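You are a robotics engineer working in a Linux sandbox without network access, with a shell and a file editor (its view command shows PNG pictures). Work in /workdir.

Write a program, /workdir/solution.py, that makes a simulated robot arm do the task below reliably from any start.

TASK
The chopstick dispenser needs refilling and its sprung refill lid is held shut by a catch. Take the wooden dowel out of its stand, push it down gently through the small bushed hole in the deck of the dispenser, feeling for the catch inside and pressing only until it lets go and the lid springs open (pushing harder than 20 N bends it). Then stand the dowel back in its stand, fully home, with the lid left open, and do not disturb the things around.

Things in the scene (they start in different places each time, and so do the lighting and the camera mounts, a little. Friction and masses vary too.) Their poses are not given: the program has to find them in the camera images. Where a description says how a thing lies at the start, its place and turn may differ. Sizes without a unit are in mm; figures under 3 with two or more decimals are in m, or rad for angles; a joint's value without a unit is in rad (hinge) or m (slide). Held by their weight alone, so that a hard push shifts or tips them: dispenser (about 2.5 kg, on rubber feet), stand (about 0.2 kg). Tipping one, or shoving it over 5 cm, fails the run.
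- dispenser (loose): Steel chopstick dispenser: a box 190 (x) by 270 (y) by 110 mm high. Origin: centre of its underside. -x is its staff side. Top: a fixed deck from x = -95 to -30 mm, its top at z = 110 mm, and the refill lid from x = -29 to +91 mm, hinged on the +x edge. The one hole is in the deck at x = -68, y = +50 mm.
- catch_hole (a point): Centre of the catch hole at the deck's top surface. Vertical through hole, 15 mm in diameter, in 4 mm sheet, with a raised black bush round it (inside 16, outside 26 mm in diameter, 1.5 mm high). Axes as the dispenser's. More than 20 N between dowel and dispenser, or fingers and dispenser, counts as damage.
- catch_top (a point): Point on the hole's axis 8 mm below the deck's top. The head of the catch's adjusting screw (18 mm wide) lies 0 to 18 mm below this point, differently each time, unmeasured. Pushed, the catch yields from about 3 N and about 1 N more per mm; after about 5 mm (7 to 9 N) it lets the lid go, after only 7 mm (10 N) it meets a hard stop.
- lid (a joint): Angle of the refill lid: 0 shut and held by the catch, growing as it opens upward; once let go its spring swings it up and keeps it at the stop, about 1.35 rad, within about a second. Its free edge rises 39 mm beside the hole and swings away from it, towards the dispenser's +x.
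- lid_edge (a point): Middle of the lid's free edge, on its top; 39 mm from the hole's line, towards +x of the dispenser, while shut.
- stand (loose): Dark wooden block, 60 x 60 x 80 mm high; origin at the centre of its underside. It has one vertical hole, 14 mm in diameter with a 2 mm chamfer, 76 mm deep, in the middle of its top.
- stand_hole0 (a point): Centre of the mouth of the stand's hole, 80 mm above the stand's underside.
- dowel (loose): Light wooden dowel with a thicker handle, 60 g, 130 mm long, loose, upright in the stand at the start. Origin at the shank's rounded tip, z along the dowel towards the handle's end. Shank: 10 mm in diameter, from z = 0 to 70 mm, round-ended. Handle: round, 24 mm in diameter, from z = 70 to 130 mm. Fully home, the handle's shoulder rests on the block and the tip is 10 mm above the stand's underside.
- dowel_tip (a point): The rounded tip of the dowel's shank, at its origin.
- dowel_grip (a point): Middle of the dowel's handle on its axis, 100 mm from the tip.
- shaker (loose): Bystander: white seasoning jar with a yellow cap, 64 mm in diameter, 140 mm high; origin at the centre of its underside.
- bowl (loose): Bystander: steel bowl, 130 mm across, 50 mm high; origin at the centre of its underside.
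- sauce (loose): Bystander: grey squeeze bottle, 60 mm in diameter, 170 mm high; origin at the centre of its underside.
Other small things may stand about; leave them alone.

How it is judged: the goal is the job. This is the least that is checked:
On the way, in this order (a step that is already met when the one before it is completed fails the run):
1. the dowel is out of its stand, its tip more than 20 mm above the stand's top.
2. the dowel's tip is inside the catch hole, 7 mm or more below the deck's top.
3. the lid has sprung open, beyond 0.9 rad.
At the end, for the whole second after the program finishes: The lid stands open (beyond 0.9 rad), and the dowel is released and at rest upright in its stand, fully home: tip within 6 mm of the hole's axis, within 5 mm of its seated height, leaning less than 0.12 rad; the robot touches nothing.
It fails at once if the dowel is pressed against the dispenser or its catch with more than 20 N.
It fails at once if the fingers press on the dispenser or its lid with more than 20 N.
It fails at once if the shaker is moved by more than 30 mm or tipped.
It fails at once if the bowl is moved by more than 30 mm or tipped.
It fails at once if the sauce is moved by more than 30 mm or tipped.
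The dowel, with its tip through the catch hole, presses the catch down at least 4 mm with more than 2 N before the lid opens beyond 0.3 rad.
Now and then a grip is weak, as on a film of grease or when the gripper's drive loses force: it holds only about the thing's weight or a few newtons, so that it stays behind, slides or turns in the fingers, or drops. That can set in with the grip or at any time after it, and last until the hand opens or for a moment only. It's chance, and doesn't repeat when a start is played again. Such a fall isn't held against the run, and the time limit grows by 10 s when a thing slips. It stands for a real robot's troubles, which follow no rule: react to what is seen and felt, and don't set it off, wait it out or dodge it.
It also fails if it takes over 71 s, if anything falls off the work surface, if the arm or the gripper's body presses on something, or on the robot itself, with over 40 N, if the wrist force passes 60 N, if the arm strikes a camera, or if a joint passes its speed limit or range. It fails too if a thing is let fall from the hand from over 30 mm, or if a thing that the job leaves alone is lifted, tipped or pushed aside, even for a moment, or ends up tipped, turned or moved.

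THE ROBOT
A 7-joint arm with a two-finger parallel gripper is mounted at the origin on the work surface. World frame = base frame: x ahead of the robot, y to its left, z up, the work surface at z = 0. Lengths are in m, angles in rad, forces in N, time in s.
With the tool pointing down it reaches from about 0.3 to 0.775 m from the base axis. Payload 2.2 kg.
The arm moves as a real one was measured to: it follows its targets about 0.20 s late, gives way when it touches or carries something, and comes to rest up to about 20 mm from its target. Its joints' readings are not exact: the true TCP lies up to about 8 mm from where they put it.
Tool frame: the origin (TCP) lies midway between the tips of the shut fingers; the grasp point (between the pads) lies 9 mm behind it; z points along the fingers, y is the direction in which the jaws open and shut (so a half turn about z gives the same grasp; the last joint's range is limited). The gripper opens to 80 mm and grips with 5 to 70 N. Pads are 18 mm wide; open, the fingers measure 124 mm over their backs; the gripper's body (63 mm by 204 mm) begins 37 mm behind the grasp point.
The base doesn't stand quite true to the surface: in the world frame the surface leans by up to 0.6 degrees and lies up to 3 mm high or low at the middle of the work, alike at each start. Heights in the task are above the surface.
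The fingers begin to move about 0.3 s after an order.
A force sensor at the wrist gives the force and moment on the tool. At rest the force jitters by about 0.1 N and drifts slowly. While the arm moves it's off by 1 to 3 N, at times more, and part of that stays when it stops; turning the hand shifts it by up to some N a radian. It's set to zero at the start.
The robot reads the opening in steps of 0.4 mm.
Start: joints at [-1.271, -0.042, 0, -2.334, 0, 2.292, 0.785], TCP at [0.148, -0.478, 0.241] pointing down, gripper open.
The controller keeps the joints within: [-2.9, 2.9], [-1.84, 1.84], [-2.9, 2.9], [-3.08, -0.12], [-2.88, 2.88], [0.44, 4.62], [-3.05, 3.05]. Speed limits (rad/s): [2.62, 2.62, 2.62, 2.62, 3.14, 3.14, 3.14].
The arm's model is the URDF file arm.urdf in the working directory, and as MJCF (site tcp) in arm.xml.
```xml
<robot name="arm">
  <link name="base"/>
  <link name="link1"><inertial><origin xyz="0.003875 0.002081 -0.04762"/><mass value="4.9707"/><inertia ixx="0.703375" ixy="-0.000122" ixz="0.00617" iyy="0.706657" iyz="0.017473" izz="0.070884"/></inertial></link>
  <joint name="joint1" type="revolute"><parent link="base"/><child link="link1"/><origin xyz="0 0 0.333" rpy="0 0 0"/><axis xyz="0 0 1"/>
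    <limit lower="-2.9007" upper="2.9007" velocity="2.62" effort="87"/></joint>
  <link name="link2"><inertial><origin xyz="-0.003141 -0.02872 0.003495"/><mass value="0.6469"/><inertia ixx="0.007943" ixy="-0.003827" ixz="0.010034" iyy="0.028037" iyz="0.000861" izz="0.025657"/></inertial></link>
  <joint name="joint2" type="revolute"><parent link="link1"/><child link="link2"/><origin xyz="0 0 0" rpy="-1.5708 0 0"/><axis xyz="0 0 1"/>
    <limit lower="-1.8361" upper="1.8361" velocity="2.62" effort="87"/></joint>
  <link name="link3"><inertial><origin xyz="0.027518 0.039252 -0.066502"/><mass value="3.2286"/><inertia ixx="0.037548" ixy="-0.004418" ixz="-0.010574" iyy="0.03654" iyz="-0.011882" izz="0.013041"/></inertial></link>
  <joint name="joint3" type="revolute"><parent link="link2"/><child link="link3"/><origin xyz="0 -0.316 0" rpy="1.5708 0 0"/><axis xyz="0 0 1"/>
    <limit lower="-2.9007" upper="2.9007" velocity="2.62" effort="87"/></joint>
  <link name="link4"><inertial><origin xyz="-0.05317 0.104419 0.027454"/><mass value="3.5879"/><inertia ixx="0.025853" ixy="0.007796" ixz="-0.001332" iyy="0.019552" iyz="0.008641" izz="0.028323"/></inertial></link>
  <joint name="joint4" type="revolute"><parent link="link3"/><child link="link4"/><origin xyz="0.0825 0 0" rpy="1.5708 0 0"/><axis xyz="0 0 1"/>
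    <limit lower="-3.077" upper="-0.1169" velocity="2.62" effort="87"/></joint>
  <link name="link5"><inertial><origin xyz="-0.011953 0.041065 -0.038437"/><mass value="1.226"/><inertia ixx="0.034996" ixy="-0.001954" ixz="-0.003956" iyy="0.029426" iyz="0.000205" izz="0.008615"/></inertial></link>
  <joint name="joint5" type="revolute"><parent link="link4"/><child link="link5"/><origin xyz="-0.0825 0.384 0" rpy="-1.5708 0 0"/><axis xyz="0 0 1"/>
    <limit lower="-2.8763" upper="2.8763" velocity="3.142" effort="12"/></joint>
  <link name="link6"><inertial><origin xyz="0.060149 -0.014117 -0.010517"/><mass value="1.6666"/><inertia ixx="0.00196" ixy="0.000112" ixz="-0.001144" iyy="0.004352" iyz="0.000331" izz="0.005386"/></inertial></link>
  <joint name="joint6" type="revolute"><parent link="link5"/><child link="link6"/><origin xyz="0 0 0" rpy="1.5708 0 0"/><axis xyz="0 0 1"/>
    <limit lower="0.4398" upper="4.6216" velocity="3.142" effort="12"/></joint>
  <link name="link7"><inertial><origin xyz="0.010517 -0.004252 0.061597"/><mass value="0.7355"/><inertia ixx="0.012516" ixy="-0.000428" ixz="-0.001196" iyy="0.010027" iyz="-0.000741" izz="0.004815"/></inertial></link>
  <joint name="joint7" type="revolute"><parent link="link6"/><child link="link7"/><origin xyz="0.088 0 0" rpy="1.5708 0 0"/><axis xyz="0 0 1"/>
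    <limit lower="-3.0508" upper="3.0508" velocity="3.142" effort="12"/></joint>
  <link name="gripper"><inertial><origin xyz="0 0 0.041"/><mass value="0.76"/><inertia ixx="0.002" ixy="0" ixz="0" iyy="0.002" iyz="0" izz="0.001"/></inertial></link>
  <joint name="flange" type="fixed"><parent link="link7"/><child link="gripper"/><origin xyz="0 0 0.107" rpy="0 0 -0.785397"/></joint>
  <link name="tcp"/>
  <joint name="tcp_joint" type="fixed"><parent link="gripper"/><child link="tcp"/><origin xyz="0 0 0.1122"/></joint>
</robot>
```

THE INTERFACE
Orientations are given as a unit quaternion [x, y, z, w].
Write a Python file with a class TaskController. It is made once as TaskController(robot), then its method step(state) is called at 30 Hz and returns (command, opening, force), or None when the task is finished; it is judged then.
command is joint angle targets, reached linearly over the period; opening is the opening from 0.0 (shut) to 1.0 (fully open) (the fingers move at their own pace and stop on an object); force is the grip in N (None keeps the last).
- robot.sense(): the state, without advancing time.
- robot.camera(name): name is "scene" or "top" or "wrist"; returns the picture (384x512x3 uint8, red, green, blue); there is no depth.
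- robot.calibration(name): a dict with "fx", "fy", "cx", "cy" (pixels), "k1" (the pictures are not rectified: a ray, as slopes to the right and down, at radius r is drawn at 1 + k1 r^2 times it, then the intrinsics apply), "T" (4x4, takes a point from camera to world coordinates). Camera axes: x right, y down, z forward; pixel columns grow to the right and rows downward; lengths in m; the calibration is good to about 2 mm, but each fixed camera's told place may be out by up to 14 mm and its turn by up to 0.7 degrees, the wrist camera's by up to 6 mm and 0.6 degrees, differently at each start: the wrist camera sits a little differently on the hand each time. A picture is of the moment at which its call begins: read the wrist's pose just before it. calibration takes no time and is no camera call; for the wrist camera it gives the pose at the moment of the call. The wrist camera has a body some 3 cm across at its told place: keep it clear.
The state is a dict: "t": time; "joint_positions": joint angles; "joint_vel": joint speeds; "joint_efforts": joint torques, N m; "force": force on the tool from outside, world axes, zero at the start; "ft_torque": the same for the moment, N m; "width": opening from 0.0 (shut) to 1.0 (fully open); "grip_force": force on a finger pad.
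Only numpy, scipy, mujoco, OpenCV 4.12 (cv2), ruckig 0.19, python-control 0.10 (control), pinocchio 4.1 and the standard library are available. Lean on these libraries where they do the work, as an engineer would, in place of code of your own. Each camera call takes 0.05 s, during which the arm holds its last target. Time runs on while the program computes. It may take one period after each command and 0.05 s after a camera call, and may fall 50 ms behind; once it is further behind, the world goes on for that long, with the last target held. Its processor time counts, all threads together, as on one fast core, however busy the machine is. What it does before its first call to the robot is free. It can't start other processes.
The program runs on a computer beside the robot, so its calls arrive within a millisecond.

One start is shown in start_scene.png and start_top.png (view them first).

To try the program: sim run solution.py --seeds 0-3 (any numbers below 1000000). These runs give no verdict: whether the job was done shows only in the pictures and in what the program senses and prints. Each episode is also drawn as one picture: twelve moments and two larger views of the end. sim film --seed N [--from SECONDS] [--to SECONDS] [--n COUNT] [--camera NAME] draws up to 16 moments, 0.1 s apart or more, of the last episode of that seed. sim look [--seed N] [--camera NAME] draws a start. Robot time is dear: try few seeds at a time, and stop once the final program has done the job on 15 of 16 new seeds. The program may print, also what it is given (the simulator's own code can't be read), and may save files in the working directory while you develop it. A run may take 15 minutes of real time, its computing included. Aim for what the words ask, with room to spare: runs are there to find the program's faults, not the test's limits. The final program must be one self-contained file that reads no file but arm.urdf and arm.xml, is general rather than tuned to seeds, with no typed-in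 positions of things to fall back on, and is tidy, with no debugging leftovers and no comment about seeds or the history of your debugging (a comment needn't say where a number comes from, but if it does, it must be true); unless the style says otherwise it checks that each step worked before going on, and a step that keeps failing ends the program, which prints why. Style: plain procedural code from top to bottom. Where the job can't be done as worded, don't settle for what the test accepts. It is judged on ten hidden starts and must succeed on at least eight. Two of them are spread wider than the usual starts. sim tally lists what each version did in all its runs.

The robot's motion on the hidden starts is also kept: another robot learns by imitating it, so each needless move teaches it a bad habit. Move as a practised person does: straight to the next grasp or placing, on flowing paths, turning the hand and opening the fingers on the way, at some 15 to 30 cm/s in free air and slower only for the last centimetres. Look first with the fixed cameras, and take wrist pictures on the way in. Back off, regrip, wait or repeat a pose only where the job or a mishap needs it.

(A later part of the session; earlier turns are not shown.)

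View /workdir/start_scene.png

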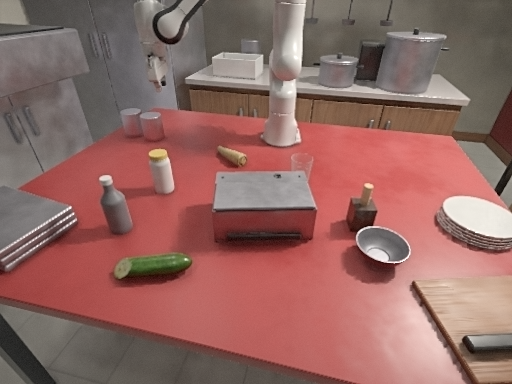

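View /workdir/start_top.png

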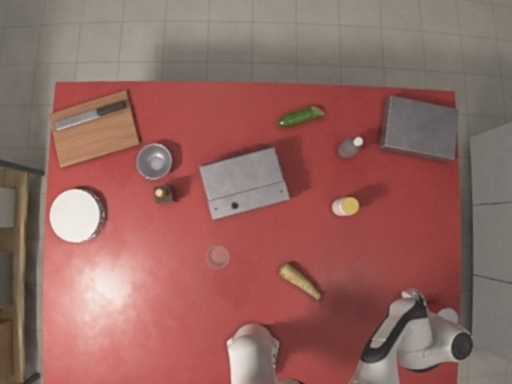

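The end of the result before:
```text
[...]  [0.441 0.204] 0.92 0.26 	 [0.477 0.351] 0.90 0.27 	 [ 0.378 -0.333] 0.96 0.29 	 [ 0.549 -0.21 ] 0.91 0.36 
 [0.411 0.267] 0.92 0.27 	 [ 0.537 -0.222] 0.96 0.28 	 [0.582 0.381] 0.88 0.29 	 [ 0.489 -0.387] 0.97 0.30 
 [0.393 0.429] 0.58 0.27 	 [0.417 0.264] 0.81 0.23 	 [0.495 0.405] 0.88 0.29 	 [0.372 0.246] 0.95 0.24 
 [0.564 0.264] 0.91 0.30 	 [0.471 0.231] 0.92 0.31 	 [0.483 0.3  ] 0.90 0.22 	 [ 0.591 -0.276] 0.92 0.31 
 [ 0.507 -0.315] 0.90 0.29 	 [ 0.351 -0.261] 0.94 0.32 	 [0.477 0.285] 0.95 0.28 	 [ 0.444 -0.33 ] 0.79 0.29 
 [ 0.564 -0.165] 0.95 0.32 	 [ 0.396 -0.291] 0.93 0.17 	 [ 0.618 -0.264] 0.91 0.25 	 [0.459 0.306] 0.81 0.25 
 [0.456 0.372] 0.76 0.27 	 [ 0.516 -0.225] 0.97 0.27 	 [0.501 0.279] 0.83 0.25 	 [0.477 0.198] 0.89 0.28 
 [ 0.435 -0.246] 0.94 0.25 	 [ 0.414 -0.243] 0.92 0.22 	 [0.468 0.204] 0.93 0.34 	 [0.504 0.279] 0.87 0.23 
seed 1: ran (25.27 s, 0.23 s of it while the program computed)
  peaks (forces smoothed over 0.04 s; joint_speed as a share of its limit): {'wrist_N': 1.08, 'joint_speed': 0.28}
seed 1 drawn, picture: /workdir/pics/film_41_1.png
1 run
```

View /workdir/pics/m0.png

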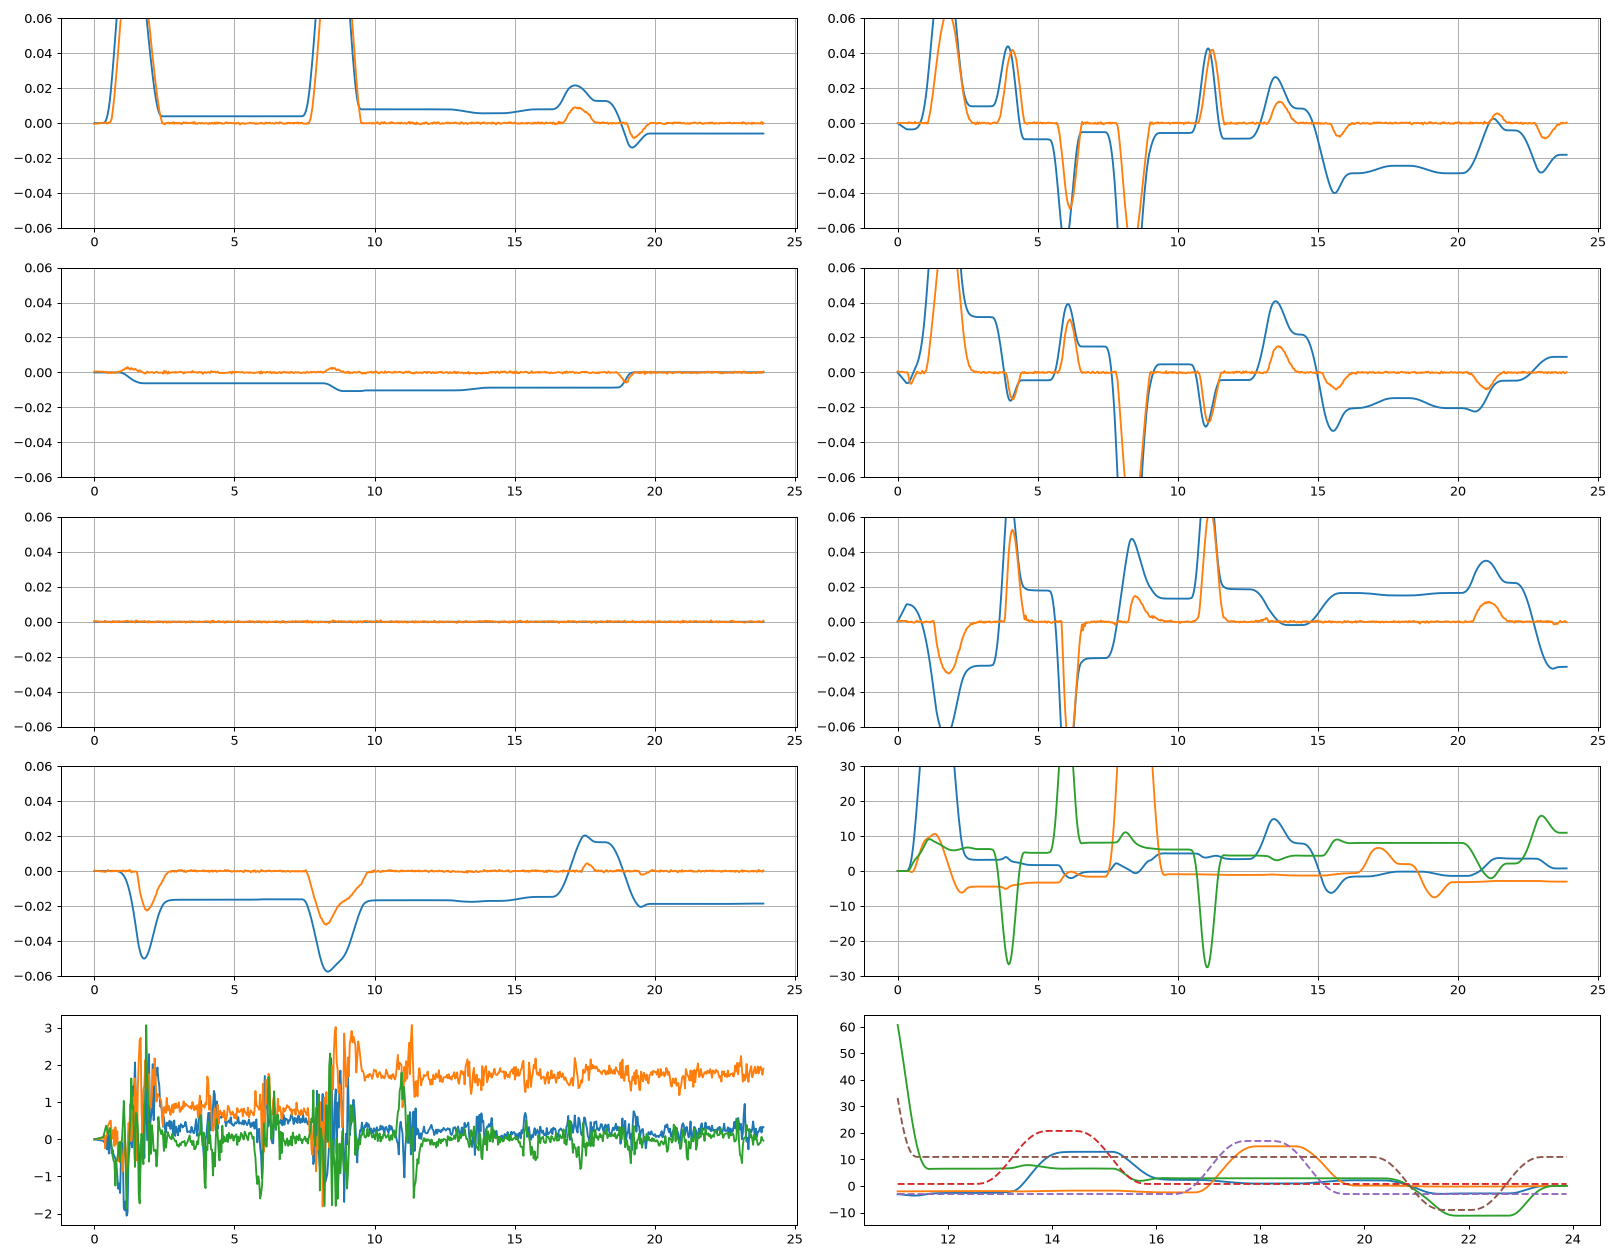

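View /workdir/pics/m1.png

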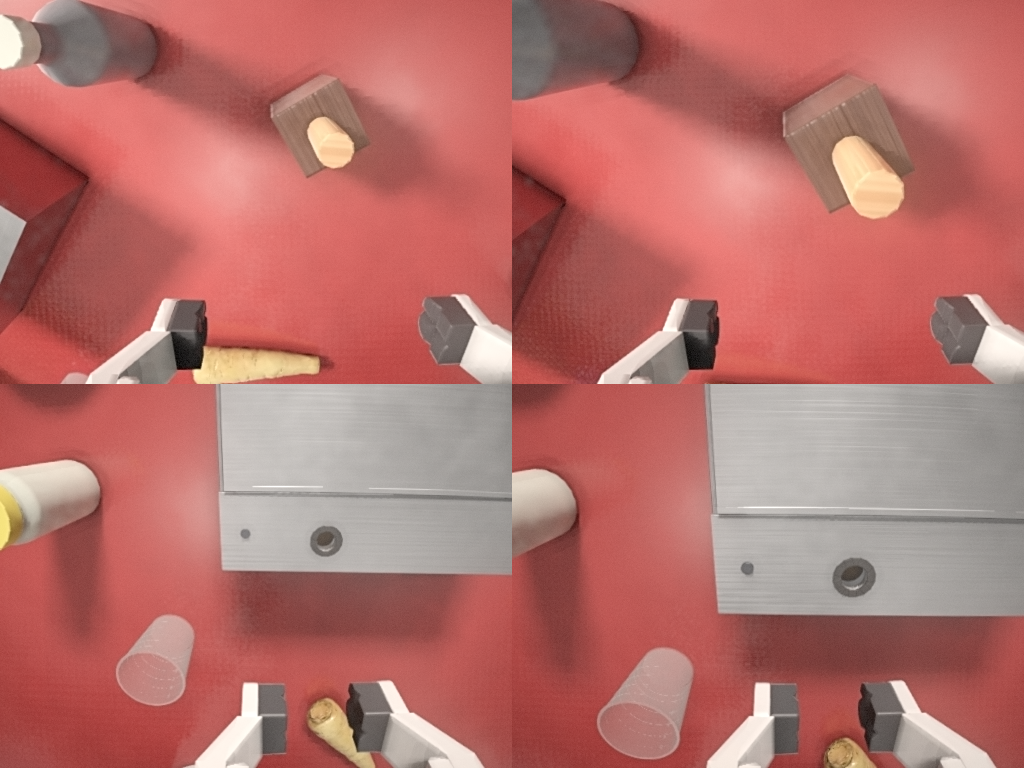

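```bash
cd /workdir; cat > dev/a2.py <<'E'
import sys; sys.path.insert(0,'dev')
from exp1 import *
import matplotlib; matplotlib.use('Agg'); import matplotlib.pyplot as plt
log,pics=pickle.load(open('data/exp1.pkl','rb'))
t=np.array([l[0]['t'] for l in log]);g=lambda k:np.array([l[0][k] for l in log])
q=g('joint_positions');c=np.array([l[1] for l in log]);v=g('joint_vel');tau=g('joint_efforts')
G=[]
for a,b in zip(q,v):
    D.qpos[:]=a;D.qvel[:]=0;mujoco.mj_forward(M,D);G.append(D.qfrc_bias.copy())
G=np.array(G);r=tau-G
f,a=plt.subplots(4,2,figsize=(18,14));a=a.ravel()
Kq=np.array([40,30,50,25,35,25,10.]);Kd=np.array([4,6,5,5,3,2,1.]);Kx=np.array([750,750,750,15,15,15.]);Kxd=np.array([37,37,37,2,2,2.])
pred=[]
for i in range(len(t)):
    J=fk(q[i])[2]; e=c[max(i-2,0)]-q[i]
    pred.append((np.diag(Kq)+J.T@(Kx[:,None]*J))@e-(np.diag(Kd)+J.T@(Kxd[:,None]*J))@v[i])
pred=np.array(pred)
for j in range(7): a[j].plot(t,r[:,j]);a[j].plot(t,v[:,j]*3);a[j].grid();a[j].plot(t,pred[:,j],alpha=.5);a[j].set_ylim(-5,5) if j<4 else a[j].set_ylim(-1.5,1.5)
a[7].plot(t,g('width'))
plt.tight_layout();plt.savefig('pics/m0.png',dpi=90)
print(np.diff(q[100:105],axis=0), np.unique(np.diff(t).round(4)))
E
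python3 dev/a2.py
```

View /workdir/pics/m0.png

```text
[[-2.79650714e-06  1.03836115e-03  4.80378597e-06  1.68951948e-06
  -3.99779471e-06 -4.83097911e-07 -4.85983722e-06]
 [ 6.15753461e-06  1.49683107e-03  3.81639826e-07  2.94066024e-06
  -1.34609885e-06 -5.03940189e-07 -1.15434652e-05]
 [-7.36522613e-06  2.02846635e-03 -8.59742026e-07 -2.19033926e-06
   6.60134040e-06 -3.01322935e-06  2.38942987e-06]
 [-2.52417699e-06  2.63264902e-03  3.08887613e-06 -6.27805768e-07
  -2.41906595e-06 -8.66593150e-06 -4.07774179e-06]] [0.0333 0.0334 0.0833 0.3167]
```

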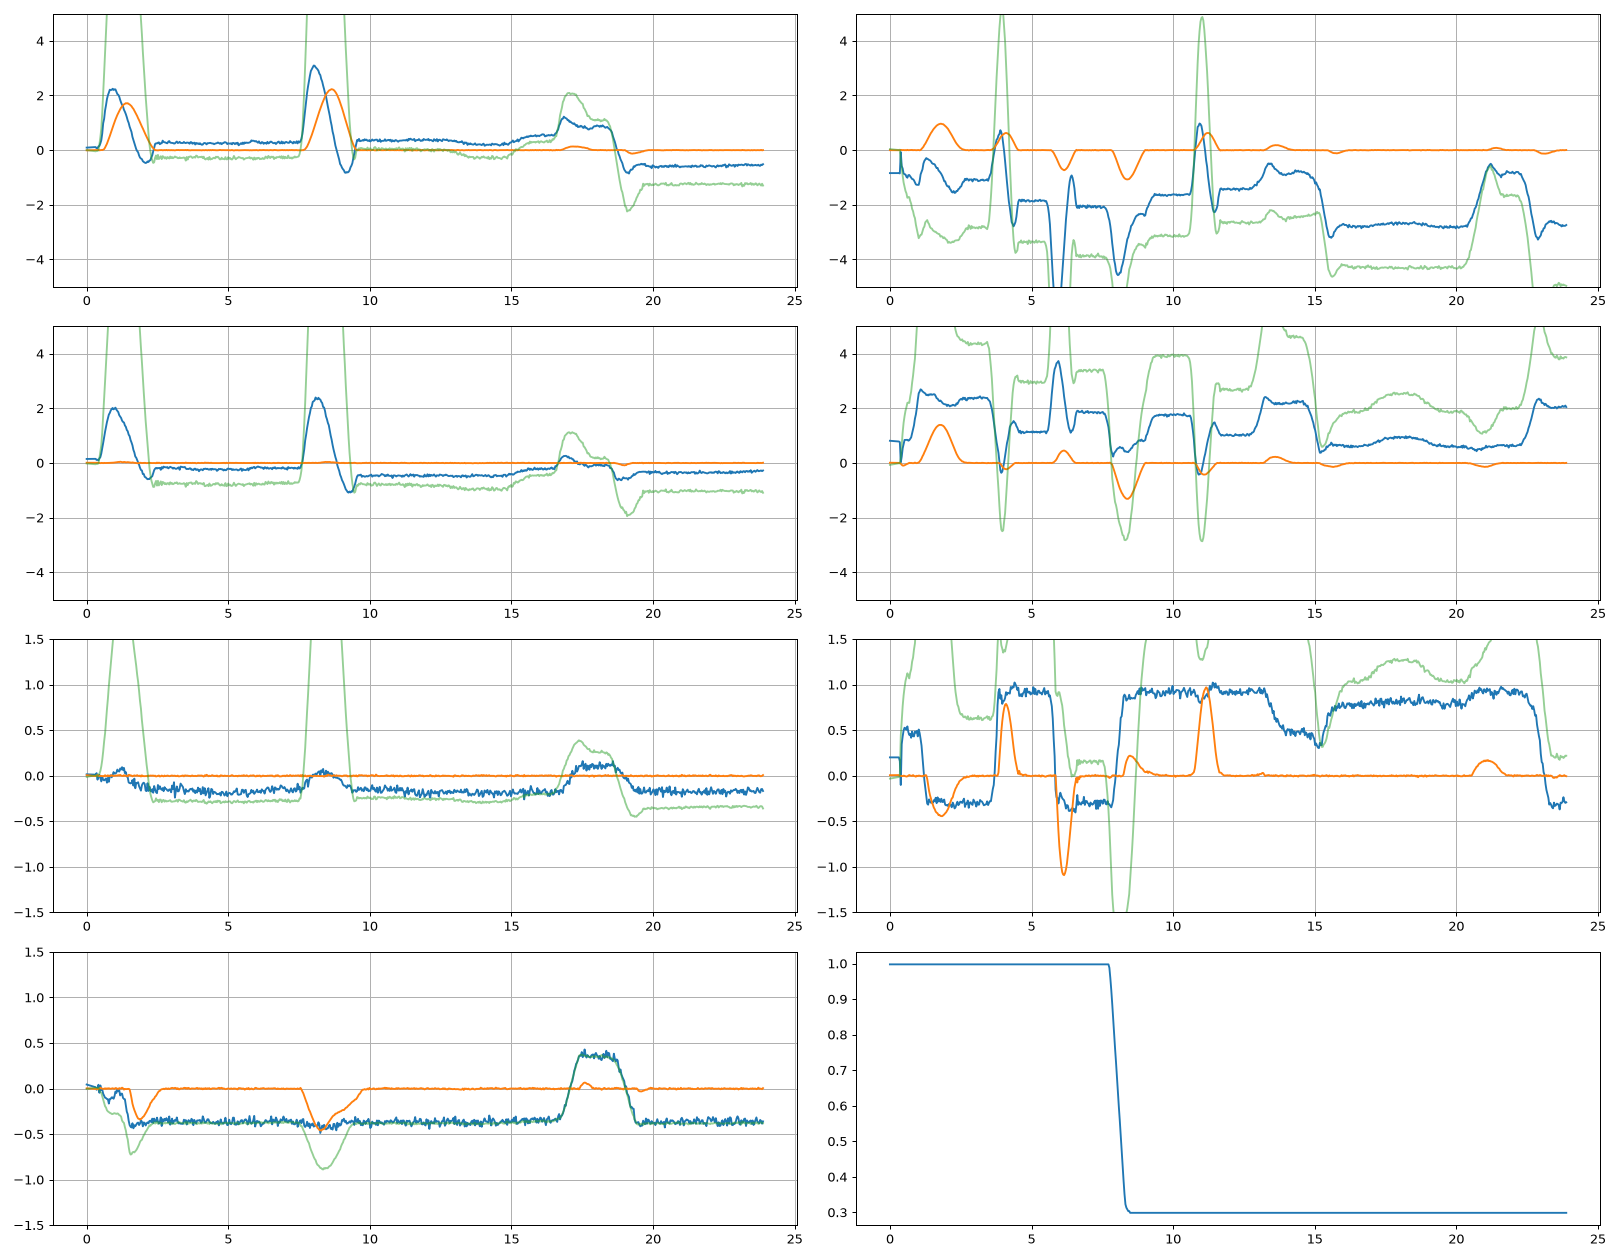

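```bash
cd /workdir; cat > dev/a3.py <<'E'
import sys; sys.path.insert(0,'dev')
from exp1 import *
np.set_printoptions(precision=3,suppress=True,linewidth=200)
log,pics=pickle.load(open('data/exp1.pkl','rb'))
t=np.array([l[0]['t'] for l in log]);g=lambda k:np.array([l[0][k] for l in log])
q=g('joint_positions');c=np.array([l[1] for l in log]);v=g('joint_vel');tau=g('joint_efforts')
v2=np.gradient(q,t,axis=0);acc=np.gradient(v2,t,axis=0)
G=[];Js=[];I=[]
for a,b,ac in zip(q,v,acc):
    D.qpos[:]=a;D.qvel[:]=0;mujoco.mj_forward(M,D);G.append(D.qfrc_bias.copy());o=np.zeros(7);mujoco.mj_mulM(M,D,o,ac);I.append(o);Js.append(fk(a)[2])
G=np.array(G);r=tau-G;I=np.array(I)
for dl in (0.0333,.04,.05,.06,.07,.08,.1):
    ci=np.array([np.interp(t-dl,t,c[:,j]) for j in range(7)]).T
    A=[];b=[]
    for i in range(20,len(t)):
        J=Js[i];e=ci[i]-q[i];Jp=J[:3];Jr=J[3:]
        A.append(np.c_[np.diag(e),Jp.T@Jp@e,Jr.T@Jr@e,-np.diag(v[i]),-Jp.T@Jp@v[i],-Jr.T@Jr@v[i],np.eye(7),Jp[2]]);b.append(r[i])
    A=np.vstack(A);b=np.concatenate(b);x=np.linalg.lstsq(A,b,rcond=None)[0]
    print(dl,(A@x-b).reshape(-1,7).std(0),'\n  ',x[:9],x[9:18],x[18:])
for j in range(7):
    for s in (1,-1):
        m=s*v2[:,j]>.01
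        if m.sum()>3: print(j,s,m.sum(),np.polyfit(np.abs(v2[m,j]),(r-I)[m,j],1),np.median((r-I)[m,j]),np.std((r-I)[m,j]))
E
python3 dev/a3.py
```

```text
0.0333 [0.139 0.205 0.108 0.246 0.118 0.157 0.052] 
   [   42.547    40.764    33.027    20.264 -1342.743    28.92     20.239   204.384     0.442] [ 8.291  8.032 -2.292  6.018 -1.739  4.653  3.885 25.733  0.242] [ 0.15   0.235  0.045 -0.153 -0.173  0.013 -0.007  1.667]
0.04 [0.13  0.189 0.104 0.234 0.114 0.15  0.05 ] 
   [   43.345    41.221    34.083    20.545 -1309.599    29.275    19.849   216.433     1.057] [ 8.149  8.064 -2.166  6.045 -1.685  4.612  3.744 26.526  0.334] [ 0.15   0.325  0.055 -0.23  -0.164 -0.016 -0.005  1.721]
0.05 [0.115 0.165 0.099 0.216 0.107 0.141 0.047] 
   [   44.46     41.805    35.909    20.902 -1261.178    29.709    19.121   236.573     2.154] [ 7.905  8.101 -2.041  6.068 -1.573  4.523  3.525 27.786  0.485] [ 0.15   0.474  0.071 -0.358 -0.15  -0.065 -0.003  1.808]
0.06 [0.101 0.14  0.094 0.198 0.099 0.137 0.043] 
   [   45.453    42.261    38.096    21.17  -1213.152    30.013    18.197   259.601     3.488] [ 7.616  8.127 -2.036  6.069 -1.413  4.398  3.299 29.125  0.649] [ 0.149  0.64   0.09  -0.504 -0.132 -0.12  -0.     1.902]
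0.07 [0.089 0.115 0.091 0.181 0.091 0.137 0.04 ] 
   [   46.166    42.609    40.555    21.322 -1165.316    30.192    17.146   284.289     4.963] [ 7.262  8.131 -2.195  6.034 -1.209  4.231  3.073 30.265  0.806] [ 0.15   0.813  0.11  -0.658 -0.113 -0.179  0.002  1.998]
0.08 [0.082 0.093 0.088 0.167 0.084 0.143 0.038] 
   [   46.469    42.904    43.084    21.342 -1117.662    30.285    16.092   308.644     6.418] [ 6.834  8.099 -2.514  5.951 -0.978  4.024  2.859 30.866  0.932] [ 0.151  0.983  0.13  -0.81  -0.095 -0.236  0.004  2.09 ]
0.1 [0.099 0.072 0.094 0.151 0.073 0.167 0.037] 
   [   46.387    43.347    49.28     20.978 -1000.673    30.196    13.621   362.913     9.672] [ 5.868  8.058 -4.038  5.71  -0.34   3.536  2.48  31.372  1.13 ] [ 0.157  1.346  0.18  -1.138 -0.053 -0.361  0.007  2.274]
0 1 137 [0.262 0.873] 0.9446425954333778 0.15538047783560782
0 -1 19 [-0.453 -0.661] -0.6720953953449069 0.02012875112615213
1 1 135 [-0.358 -0.783] -0.7954287008366795 0.1283836994812244
1 -1 96 [-1.551 -2.957] -3.151809736407836 0.2876179044517653
2 1 8 [-91.341   2.144] 1.0580610683027163 0.09092092895617006
2 -1 11 [-1.488 -0.452] -0.48974245065754546 0.03466577468754354
3 1 97 [-0.023  2.312] 2.2942798017116277 0.09944026159326819
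3 -1 131 [-0.416  0.602] 0.5682908126744828 0.08177281327254284
5 1 112 [-0.096  0.91 ] 0.905213432790827 0.040543533533274716
5 -1 64 [ 0.046 -0.293] -0.2878651298085636 0.027475932992617996
6 1 10 [2.885 0.318] 0.3584049921922029 0.02676106558181979
6 -1 95 [-0.32  -0.366] -0.3915710249218464 0.029994693470994715
```

```bash
cd /workdir; cat >> dev/a3.py <<'E'
print('-----')
from scipy.signal import lfilter
def skew(a): return np.array([[0,-a[2],a[1]],[a[2],0,-a[0]],[-a[1],a[0],0]])
Rs=[fk(a)[1] for a in q]
for off in (0,.06,.1122,.16):
  for dl in (.07,.085,.1,.115,.13):
    ci=np.array([np.interp(t-dl,t,c[:,j]) for j in range(7)]).T
    A=[];b=[]
    for i in range(20,len(t)):
        J=Js[i];e=ci[i]-q[i];Jr=J[3:];Jp=J[:3]+skew(Rs[i][:,2]*off)@Jr
        A.append(np.c_[np.diag(e),Jp.T@Jp@e,Jr.T@Jr@e,-np.diag(v[i]),-Jp.T@Jp@v[i],-Jr.T@Jr@v[i],np.eye(7),Jp[2]]);b.append(r[i])
    A=np.vstack(A);b=np.concatenate(b);x=np.linalg.lstsq(A,b,rcond=None)[0]
    print(off,dl,(A@x-b).reshape(-1,7).std(0),'\n  ',x[:9],x[9:18],x[18:])
E
python3 dev/a3.py | sed -n '/-----/,$p'
```

```text
-----
0 0.07 [0.089 0.115 0.091 0.181 0.091 0.137 0.04 ] 
   [   46.166    42.609    40.555    21.322 -1165.316    30.192    17.146   284.289     4.963] [ 7.262  8.131 -2.195  6.034 -1.209  4.231  3.073 30.265  0.806] [ 0.15   0.813  0.11  -0.658 -0.113 -0.179  0.002  1.998]
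0 0.085 [0.082 0.083 0.088 0.161 0.081 0.147 0.038] 
   [   46.544    43.025    44.49     21.306 -1091.837    30.293    15.511   321.626     7.2  ] [ 6.607  8.085 -2.767  5.901 -0.842  3.91   2.757 31.103  0.991] [ 0.152  1.071  0.141 -0.889 -0.085 -0.267  0.005  2.136]
0 0.1 [0.099 0.072 0.094 0.151 0.073 0.167 0.037] 
   [   46.387    43.347    49.28     20.978 -1000.673    30.196    13.621   362.913     9.672] [ 5.868  8.058 -4.038  5.71  -0.34   3.536  2.48  31.372  1.13 ] [ 0.157  1.346  0.18  -1.138 -0.053 -0.361  0.007  2.274]
0 0.115 [0.131 0.096 0.108 0.157 0.069 0.188 0.038] 
   [  45.524   43.822   53.503   20.38  -903.599   30.095   12.106  396.632   11.59 ] [ 5.057  7.955 -5.622  5.417  0.183  3.112  2.268 29.624  1.144] [ 0.165  1.587  0.214 -1.352 -0.027 -0.439  0.008  2.418]
0 0.13 [0.179 0.145 0.136 0.177 0.067 0.209 0.042] 
   [  44.284   44.524   57.855   19.457 -782.264   30.025   10.788  426.581   13.141] [ 4.236  7.86  -7.996  5.062  0.769  2.674  2.123 26.612  1.067] [ 0.175  1.818  0.251 -1.551 -0.003 -0.509  0.008  2.574]
0.06 0.07 [0.09  0.106 0.077 0.127 0.061 0.085 0.032] 
   [  41.869   36.629   41.757   22.35  -794.367   28.642   15.428  307.056    7.459] [ 6.708  7.572  0.94   6.149 -1.349  3.851  2.184 32.786  1.299] [ 0.146  0.356  0.095 -0.274 -0.094 -0.074  0.004  1.149]
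0.06 0.085 [0.072 0.07  0.069 0.095 0.049 0.079 0.028] 
   [  41.837   35.934   46.258   22.385 -764.39    28.387   13.209  350.813   10.466] [ 6.057  7.476  0.637  5.995 -1.002  3.482  1.863 34.161  1.537] [ 0.145  0.582  0.125 -0.482 -0.062 -0.159  0.008  1.198]
0.06 0.1 [0.072 0.056 0.068 0.076 0.043 0.09  0.027] 
   [  41.213   34.898   51.917   22.098 -716.012   27.844   10.555  401.2     13.934] [ 5.326  7.41  -0.387  5.785 -0.526  3.054  1.592 35.107  1.729] [ 0.146  0.824  0.164 -0.71  -0.025 -0.253  0.011  1.226]
0.06 0.115 [0.098 0.084 0.078 0.088 0.048 0.109 0.029] 
   [  39.904   34.168   57.102   21.509 -651.121   27.34     8.317  444.262   16.785] [ 4.539  7.329 -1.825  5.471 -0.011  2.597  1.414 33.787  1.76 ] [ 0.15   1.038  0.2   -0.908  0.007 -0.333  0.013  1.266]
0.06 0.13 [0.146 0.138 0.105 0.124 0.058 0.13  0.034] 
   [  38.222   33.67    62.674   20.56  -549.87    26.852    6.206  485.085   19.338] [ 3.75   7.302 -4.2    5.096  0.566  2.135  1.328 31.077  1.676] [ 0.158  1.247  0.24  -1.098  0.037 -0.407  0.014  1.316]
0.1122 0.07 [0.094 0.106 0.072 0.099 0.043 0.07  0.032] 
   [  39.4     31.189   42.442   23.994 -351.169   26.487   14.519  318.215    8.793] [ 6.393  7.066  2.654  6.309 -1.727  3.378  1.484 33.794  1.609] [ 0.14   0.047  0.083 -0.001 -0.081  0.004  0.005  0.614]
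0.1122 0.085 [0.07  0.069 0.063 0.063 0.03  0.044 0.028] 
   [  39.114   29.465   47.243   24.179 -364.565   25.826   11.947  365.25    12.261] [ 5.744  6.911  2.517  6.131 -1.424  2.958  1.179 35.473  1.876] [ 0.136  0.246  0.111 -0.187 -0.049 -0.076  0.009  0.606]
0.1122 0.1 [0.06  0.051 0.059 0.048 0.027 0.03  0.027] 
   [  38.167   27.14    53.385   24.054 -361.696   24.783    8.821  420.62    16.343] [ 5.01   6.784  1.664  5.892 -1.01   2.473  0.938 36.838  2.099] [ 0.134  0.458  0.147 -0.391 -0.011 -0.166  0.013  0.559]
0.1122 0.115 [0.081 0.08  0.066 0.077 0.039 0.041 0.028] 
   [  36.537   25.218   59.131   23.589 -334.749   23.821    6.119  469.072   19.793] [ 4.23   6.694  0.345  5.545 -0.547  1.983  0.803 35.83   2.14 ] [ 0.135  0.645  0.183 -0.569  0.023 -0.243  0.016  0.526]
0.1122 0.13 [0.129 0.134 0.091 0.127 0.056 0.061 0.033] 
   [  34.506   23.473   65.444   22.739 -263.312   22.857    3.478  516.551   23.02 ] [ 3.453  6.692 -1.99   5.133 -0.034  1.497  0.779 33.394  2.053] [ 0.14   0.829  0.225 -0.742  0.056 -0.317  0.017  0.495]
0.16 0.07 [0.093 0.114 0.068 0.1   0.054 0.113 0.037] 
   [ 38.428  26.405  42.7    26.041 183.829  23.936  14.322 320.052   9.106] [ 6.269  6.626  3.057  6.489 -2.361  2.853  0.953 33.615  1.758] [ 0.135 -0.137  0.074  0.177 -0.072  0.058  0.004  0.339]
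0.16 0.085 [0.068 0.081 0.059 0.079 0.046 0.101 0.033] 
   [ 38.075  23.849  47.558  26.442 130.273  22.863  11.624 367.397  12.726] [ 5.624  6.417  2.963  6.285 -2.128  2.387  0.682 35.35   2.03 ] [ 0.129  0.047  0.099  0.005 -0.043 -0.018  0.009  0.312]
0.16 0.1 [0.055 0.065 0.054 0.086 0.045 0.097 0.03 ] 
   [ 37.026  20.493  53.807  26.561  89.822  21.329   8.339 423.512  17.008] [ 4.892  6.23   2.156  6.014 -1.811  1.852  0.49  36.824  2.255] [ 0.123  0.24   0.133 -0.18  -0.006 -0.103  0.013  0.238]
0.16 0.115 [0.076 0.088 0.062 0.117 0.053 0.1   0.03 ] 
   [ 35.297  17.625  59.679  26.301  78.67   19.928   5.485 472.87   20.648] [ 4.116  6.12   0.871  5.624 -1.441  1.337  0.405 35.916  2.294] [ 0.123  0.411  0.167 -0.343  0.025 -0.176  0.015  0.179]
0.16 0.13 [0.124 0.137 0.089 0.165 0.066 0.107 0.034] 
   [ 33.159  14.901  66.165  25.643 116.776  18.524   2.679 521.578  24.084] [ 3.345  6.117 -1.456  5.162 -1.043  0.838  0.442 33.589  2.198] [ 0.125  0.577  0.207 -0.5    0.057 -0.245  0.017  0.12 ]
```

```bash
cd /workdir; cat >> dev/a3.py <<'E'
print('=====')
Kq=np.array([40,30,50,25,35,25,10.]);Kx=np.array([400,400,400,15,15,15.])
for dl in (.085,.09,.095,.1):
    ci=np.array([np.interp(t-dl,t,c[:,j]) for j in range(7)]).T
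    A=[];b=[]
    for i in range(20,len(t)):
        J=Js[i];e=ci[i]-q[i];Jr=J[3:];Jp=J[:3]+skew(Rs[i][:,2]*.1122)@Jr;Jf=np.vstack([Jp,Jr])
        A.append(np.c_[-np.diag(v[i]),-Jp.T@Jp@v[i],-Jr.T@Jr@v[i],np.eye(7),Jp[2]]);b.append(r[i]-(np.diag(Kq)+Jf.T@(Kx[:,None]*Jf))@e)
    A=np.vstack(A);b=np.concatenate(b);x=np.linalg.lstsq(A,b,rcond=None)[0]
    print(dl,(A@x-b).reshape(-1,7).std(0),'\n  ',x[:9],x[9:])
# friction and bias from the applied torque
dl=.093;ci=np.array([np.interp(t-dl,t,c[:,j]) for j in range(7)]).T
Kd=np.array([4,6,5,5,3,2,1.]);Kxd=np.array([37,37,37,2,2,2.])
A=[];b=[]
for i in range(20,len(t)):
    J=Js[i];e=ci[i]-q[i];Jr=J[3:];Jp=J[:3]+skew(Rs[i][:,2]*.1122)@Jr;Jf=np.vstack([Jp,Jr])
    ap=(np.diag(Kq)+Jf.T@(Kx[:,None]*Jf))@e-(np.diag(Kd)+Jf.T@(Kxd[:,None]*Jf))@v[i]-I[i]
    m=np.abs(v2[i])>.01
    A.append(np.c_[np.diag(np.sign(v2[i])),np.diag(v2[i]),Jp[2],Jr.T@np.cross(Rs[i][:,0],[0,0,1]),np.eye(7)][m]);b.append(ap[m])
A=np.vstack(A);b=np.concatenate(b)
for n in (16,23):
    x=np.linalg.lstsq(A[:,:n],b,rcond=None)[0];print((A[:,:n]@x-b).std(),x[:7],x[7:14],x[14:])
E
python3 dev/a3.py | sed -n '/=====/,$p'
```

```text
=====
0.085 [0.092 0.092 0.079 0.074 0.027 0.035 0.029] 
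   [ 5.875  7.506  5.534  6.432 -1.089  2.85   0.978 39.796  2.221] [ 0.127  0.405  0.121 -0.319 -0.015 -0.135  0.013  0.576]
0.09 [0.071 0.071 0.065 0.058 0.027 0.033 0.028] 
   [ 5.663  7.411  4.024  6.316 -1.039  2.727  0.982 37.991  2.136] [ 0.127  0.428  0.122 -0.336 -0.015 -0.138  0.013  0.619]
0.095 [0.06  0.057 0.059 0.049 0.026 0.032 0.027] 
   [ 5.452  7.317  2.513  6.201 -0.989  2.603  0.987 36.187  2.051] [ 0.128  0.451  0.124 -0.354 -0.014 -0.142  0.014  0.662]
0.1 [0.065 0.057 0.063 0.05  0.026 0.03  0.027] 
   [ 5.241  7.223  1.003  6.086 -0.938  2.48   0.991 34.382  1.966] [ 0.128  0.474  0.125 -0.372 -0.013 -0.146  0.014  0.705]
0.09364936804722049 [0.79  1.091 1.18  0.854 0.    0.608 0.361] [  1.796   1.745 -22.733   1.414  -0.      0.594   0.913] [3.47  0.065]
0.0830012420892554 [0.783 1.1   0.858 0.829 0.    0.616 0.359] [ 1.78   1.779 -0.57   1.474  0.     0.616  0.816] [ 2.586  1.75   0.015  1.115  0.175 -1.342  0.    -1.567 -0.006]
```

```bash
cd /workdir; cat > dev/motion.py <<'E'
from collections import deque
from types import SimpleNamespace
import mujoco, numpy as np, ruckig
from scipy.spatial.transform import Rotation

PERIOD = 1 / 30
DELAY = 0.095
JOINT_STIFFNESS = np.array([40, 30, 50, 25, 35, 25, 10.0])
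JOINT_DAMPING = np.array([5.8, 7.7, 6.5, 6.4, 3.8, 2.6, 1.8])
FLANGE_STIFFNESS = np.array([400, 400, 400, 15, 15, 15.0])
FLANGE_DAMPING = np.array([37, 37, 37, 2, 2, 2.0])
JOINT_FRICTION = np.array([0.79, 1.09, 0.80, 0.85, 0.55, 0.61, 0.36])
UNMODELLED_WEIGHT = 3.5
JOINT_LOW = np.array([-2.9, -1.84, -2.9, -3.08, -2.88, 0.44, -3.05]) + 0.04
JOINT_HIGH = np.array([2.9, 1.84, 2.9, -0.12, 2.88, 4.62, 3.05]) - 0.04
MODEL = mujoco.MjModel.from_xml_path("arm.xml")
DATA = mujoco.MjData(MODEL)

def kinematics(q):
    DATA.qpos[:] = q
    mujoco.mj_kinematics(MODEL, DATA)
    mujoco.mj_comPos(MODEL, DATA)
    pose = np.eye(4)
    pose[:3, :3] = DATA.site_xmat[0].reshape(3, 3)
    pose[:3, 3] = DATA.site_xpos[0]
    jacobian = np.zeros((6, 7))
    mujoco.mj_jacSite(MODEL, DATA, jacobian[:3], jacobian[3:], 0)
    return pose, jacobian

def hand_axes(yaw, pitch=0.0):
    return Rotation.from_euler("ZYX", [yaw, pitch, np.pi]).as_matrix()

def solve_joints(position, axes, q):
    for _ in range(12):
        pose, jacobian = kinematics(q)
        error = np.r_[position - pose[:3, 3], Rotation.from_matrix(axes @ pose[:3, :3].T).as_rotvec(), -q[2]]
        if np.abs(error).max() < 2e-6:
            break
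        jacobian = np.vstack([jacobian, np.eye(7)[2]])
        q = np.clip(q + np.linalg.solve(jacobian.T @ jacobian + 1e-5 * np.eye(7), jacobian.T @ error), JOINT_LOW, JOINT_HIGH)
    return q

def plan(start, goal, speed, accel, jerk, when, end_speed=0.0, duration=None):
    n = len(goal)
    order = ruckig.InputParameter(n)
    order.current_position, order.current_velocity, order.current_acceleration = start
    order.target_position = goal
    order.target_velocity = [end_speed] * n
    order.max_velocity, order.max_acceleration, order.max_jerk = speed, accel, jerk
    order.minimum_duration = duration
    order.synchronization = ruckig.Synchronization.Phase
    path = ruckig.Trajectory(n)
    ruckig.Ruckig(n).calculate(order, path)
    return SimpleNamespace(path=path, start=when, end=when + path.duration, goal=np.array(goal, float))

def along(leg, t):
    return leg.path.at_time(max(t - leg.start, 0.0))

def make_arm(robot):
    state = robot.sense()
    q = state["joint_positions"].copy()
    pose = kinematics(q)[0]
    yaw, pitch, _ = Rotation.from_matrix(pose[:3, :3]).as_euler("ZYX")
    arm = SimpleNamespace(robot=robot, state=state, pose=pose, q=q, opening=1.0, grip=None, push=0.0, trim=np.zeros(7), clock=state["t"], history=deque([(state["t"], q)], 12), learning=True)
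    arm.level = plan(([*pose[:2, 3], yaw, pitch], [0] * 4, [0] * 4), [*pose[:2, 3], yaw, pitch], [1] * 4, [1] * 4, [1] * 4, 0)
    arm.height = plan(([pose[2, 3]], [0], [0]), [pose[2, 3]], [1], [1], [1], 0)
    return arm

def go_across(arm, xy, yaw, pitch=0.0, speed=0.28):
    arm.clock = max(arm.clock, arm.state["t"] + DELAY - PERIOD)
    start = along(arm.level, arm.clock)
    way = np.abs(np.subtract(xy, start[0][:2]))
    share = np.maximum(way / max(np.linalg.norm(way), 1e-6), 0.5)
    arm.level = plan(start, [*xy, yaw, pitch], [*(speed * share), 1.2, 0.8], [0.6, 0.6, 3, 2], [2.5, 2.5, 12, 8], arm.clock)

def go_height(arm, z, speed=0.2, end_speed=0.0, duration=None):
    arm.clock = max(arm.clock, arm.state["t"] + DELAY - PERIOD)
    arm.height = plan(along(arm.height, arm.clock), [z], [speed], [0.6], [3.0], arm.clock, end_speed, duration)

def planned_joints(arm, t):
    x, y, yaw, pitch = along(arm.level, t)[0]
    return solve_joints(np.array([x, y, along(arm.height, t)[0][0]]), hand_axes(yaw, pitch), arm.q)

GAIN=dict(ki=3.,kp=.5,fc=.85,e0=.0007,v0=.006)
def servo(arm, hold=0.0):
    now, q = arm.state["t"], arm.state["joint_positions"]
    arm.clock = max(arm.clock, now + DELAY + hold / 2)
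    arm.q, soon, later = (planned_joints(arm, arm.clock + k * 0.01) for k in range(3))
    speed, accel = (soon - arm.q) / 0.01, (later - 2 * soon + arm.q) / 0.01**2
    arm.history.append((arm.clock, arm.q))
    times, joints = zip(*arm.history)
    error = np.array([np.interp(now, times, j) for j in np.transpose(joints)]) - q
    pose, jacobian = kinematics(q)
    flange = jacobian.copy()
    flange[:3] += np.cross(0.1122 * pose[:3, 2], jacobian[3:].T).T
    stiffness = np.diag(JOINT_STIFFNESS) + flange.T * FLANGE_STIFFNESS @ flange
    damping = np.diag(JOINT_DAMPING) + flange.T * FLANGE_DAMPING @ flange
    inertia = np.zeros(7)
    mujoco.mj_makeM(MODEL, DATA)
    mujoco.mj_mulM(MODEL, DATA, inertia, accel)
    if arm.learning:
        arm.trim = np.clip(arm.trim + GAIN['ki'] * PERIOD * stiffness @ np.clip(error, -0.004, 0.004), -JOINT_FRICTION, JOINT_FRICTION)
    friction = GAIN['fc'] * JOINT_FRICTION * np.tanh(speed / GAIN['v0'] + np.clip(error / GAIN['e0'],-2,2))
    torque = inertia + damping @ speed + friction + arm.trim + UNMODELLED_WEIGHT * flange[2] - arm.push * jacobian[2]
    arm.error=error
    target = arm.q + GAIN['kp'] * np.clip(error,-.01,.01) + np.linalg.solve(stiffness, torque)
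    return np.clip(target, JOINT_LOW, JOINT_HIGH), arm.opening, arm.grip
E
cat > dev/off.py <<'E'
import sys; sys.path.insert(0,'dev')
from motion import *
import motion,time
class Sim:
    def __init__(s,seed):
        r=np.random.default_rng(seed)
        s.m=mujoco.MjModel.from_xml_path('arm.xml');s.m.opt.gravity[:]=0;s.m.opt.timestep=1/600;s.m.opt.integrator=3;s.m.opt.noslip_iterations=5
        s.m.dof_frictionloss[:]=JOINT_FRICTION*r.uniform(.8,1.2,7);s.m.dof_damping[:]=JOINT_DAMPING*r.uniform(.95,1.05,7)
        s.m.body_mass[-1]+=.35;s.W=3.5*r.uniform(.8,1.2)
        s.m.dof_solimp[:,:2]=.999;s.m.dof_solref[:,0]=.005
        s.d=mujoco.MjData(s.m);s.d.qpos[:]=[-1.271,-.0386,0,-2.338,0,2.292,.785];s.ct=[-1,0];s.c=[s.d.qpos.copy()]*2
    def sense(s): return dict(t=s.d.time,joint_positions=s.d.qpos.copy(),joint_vel=s.d.qvel.copy())
    def adv(s,c,T=1/30):
        s.ct.append(s.d.time+T);s.c.append(c);ct=np.array(s.ct[-8:]);cc=np.array(s.c[-8:]).T
        for _ in range(round(T*600)):
            qd=np.array([np.interp(s.d.time-.062,ct,x) for x in cc])
            mujoco.mj_step1(s.m,s.d);J=np.zeros((6,7));mujoco.mj_jacBody(s.m,s.d,J[:3],J[3:],s.m.nbody-1)
            s.d.qfrc_applied[:]=(np.diag(JOINT_STIFFNESS)+J.T*FLANGE_STIFFNESS@J)@(qd-s.d.qpos)-J.T*FLANGE_DAMPING@J@s.d.qvel-s.W*J[2]+s.d.qfrc_bias
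            mujoco.mj_step2(s.m,s.d)
def run(seed):
    s=Sim(seed);a=make_arm(s);L=[]
    def wait(T,look=0):
        t0=s.d.time;i=0
        while s.d.time<t0+T:
            i+=1;lk=look and i%4==0
            a.state=s.sense();c=servo(a,.05*lk)[0]
            P,J=kinematics(a.state['joint_positions']);e=J@a.error
            L.append([s.d.time,*(1e3*(e[:3]+np.cross(e[3:],P[:3,2]*.096))),*np.degrees(e[3:]),*(J@s.d.qvel)[:3]]);s.adv(c)
            if lk: s.adv(c,.05)
    go_across(a,[.47,-.3],.1);wait(1.2,1);go_height(a,.16);wait(.4,1);go_across(a,[.48,-.29],.1);wait(.6,1);go_height(a,.106,.1);wait(1.8)
    go_height(a,.245);wait(.6,1);go_across(a,[.5,.05],.1);wait(1.3,1);go_height(a,.22);wait(.6,1);go_across(a,[.502,.049],.1);wait(.3,1);go_height(a,.18,.025);wait(2.5,1)
    return np.array(L)
if __name__=='__main__':
    import matplotlib; matplotlib.use('Agg'); import matplotlib.pyplot as plt
    f,ax=plt.subplots(4,3,figsize=(18,12))
    for k,g in enumerate([dict(ki=3,kp=.5,fc=.85),dict(ki=1.5,kp=0,fc=.85),dict(ki=2,kp=.5,fc=.7,e0=.0015),dict(ki=2,kp=.3,fc=.9,e0=.002)]):
        GAIN.update(g)
        for sd in range(3):
            L=run(sd);ax[k,sd].plot(L[:,0],L[:,1:4]);ax[k,sd].set_ylim(-5,5);ax[k,sd].grid();ax[k,sd].set_title(str(g))
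    plt.tight_layout();plt.savefig('pics/m0.png',dpi=90)
E
time python3 dev/off.py
```

View /workdir/pics/m0.png

```text

real	0m5.398s
user	0m5.841s
sys	0m0.099s
```

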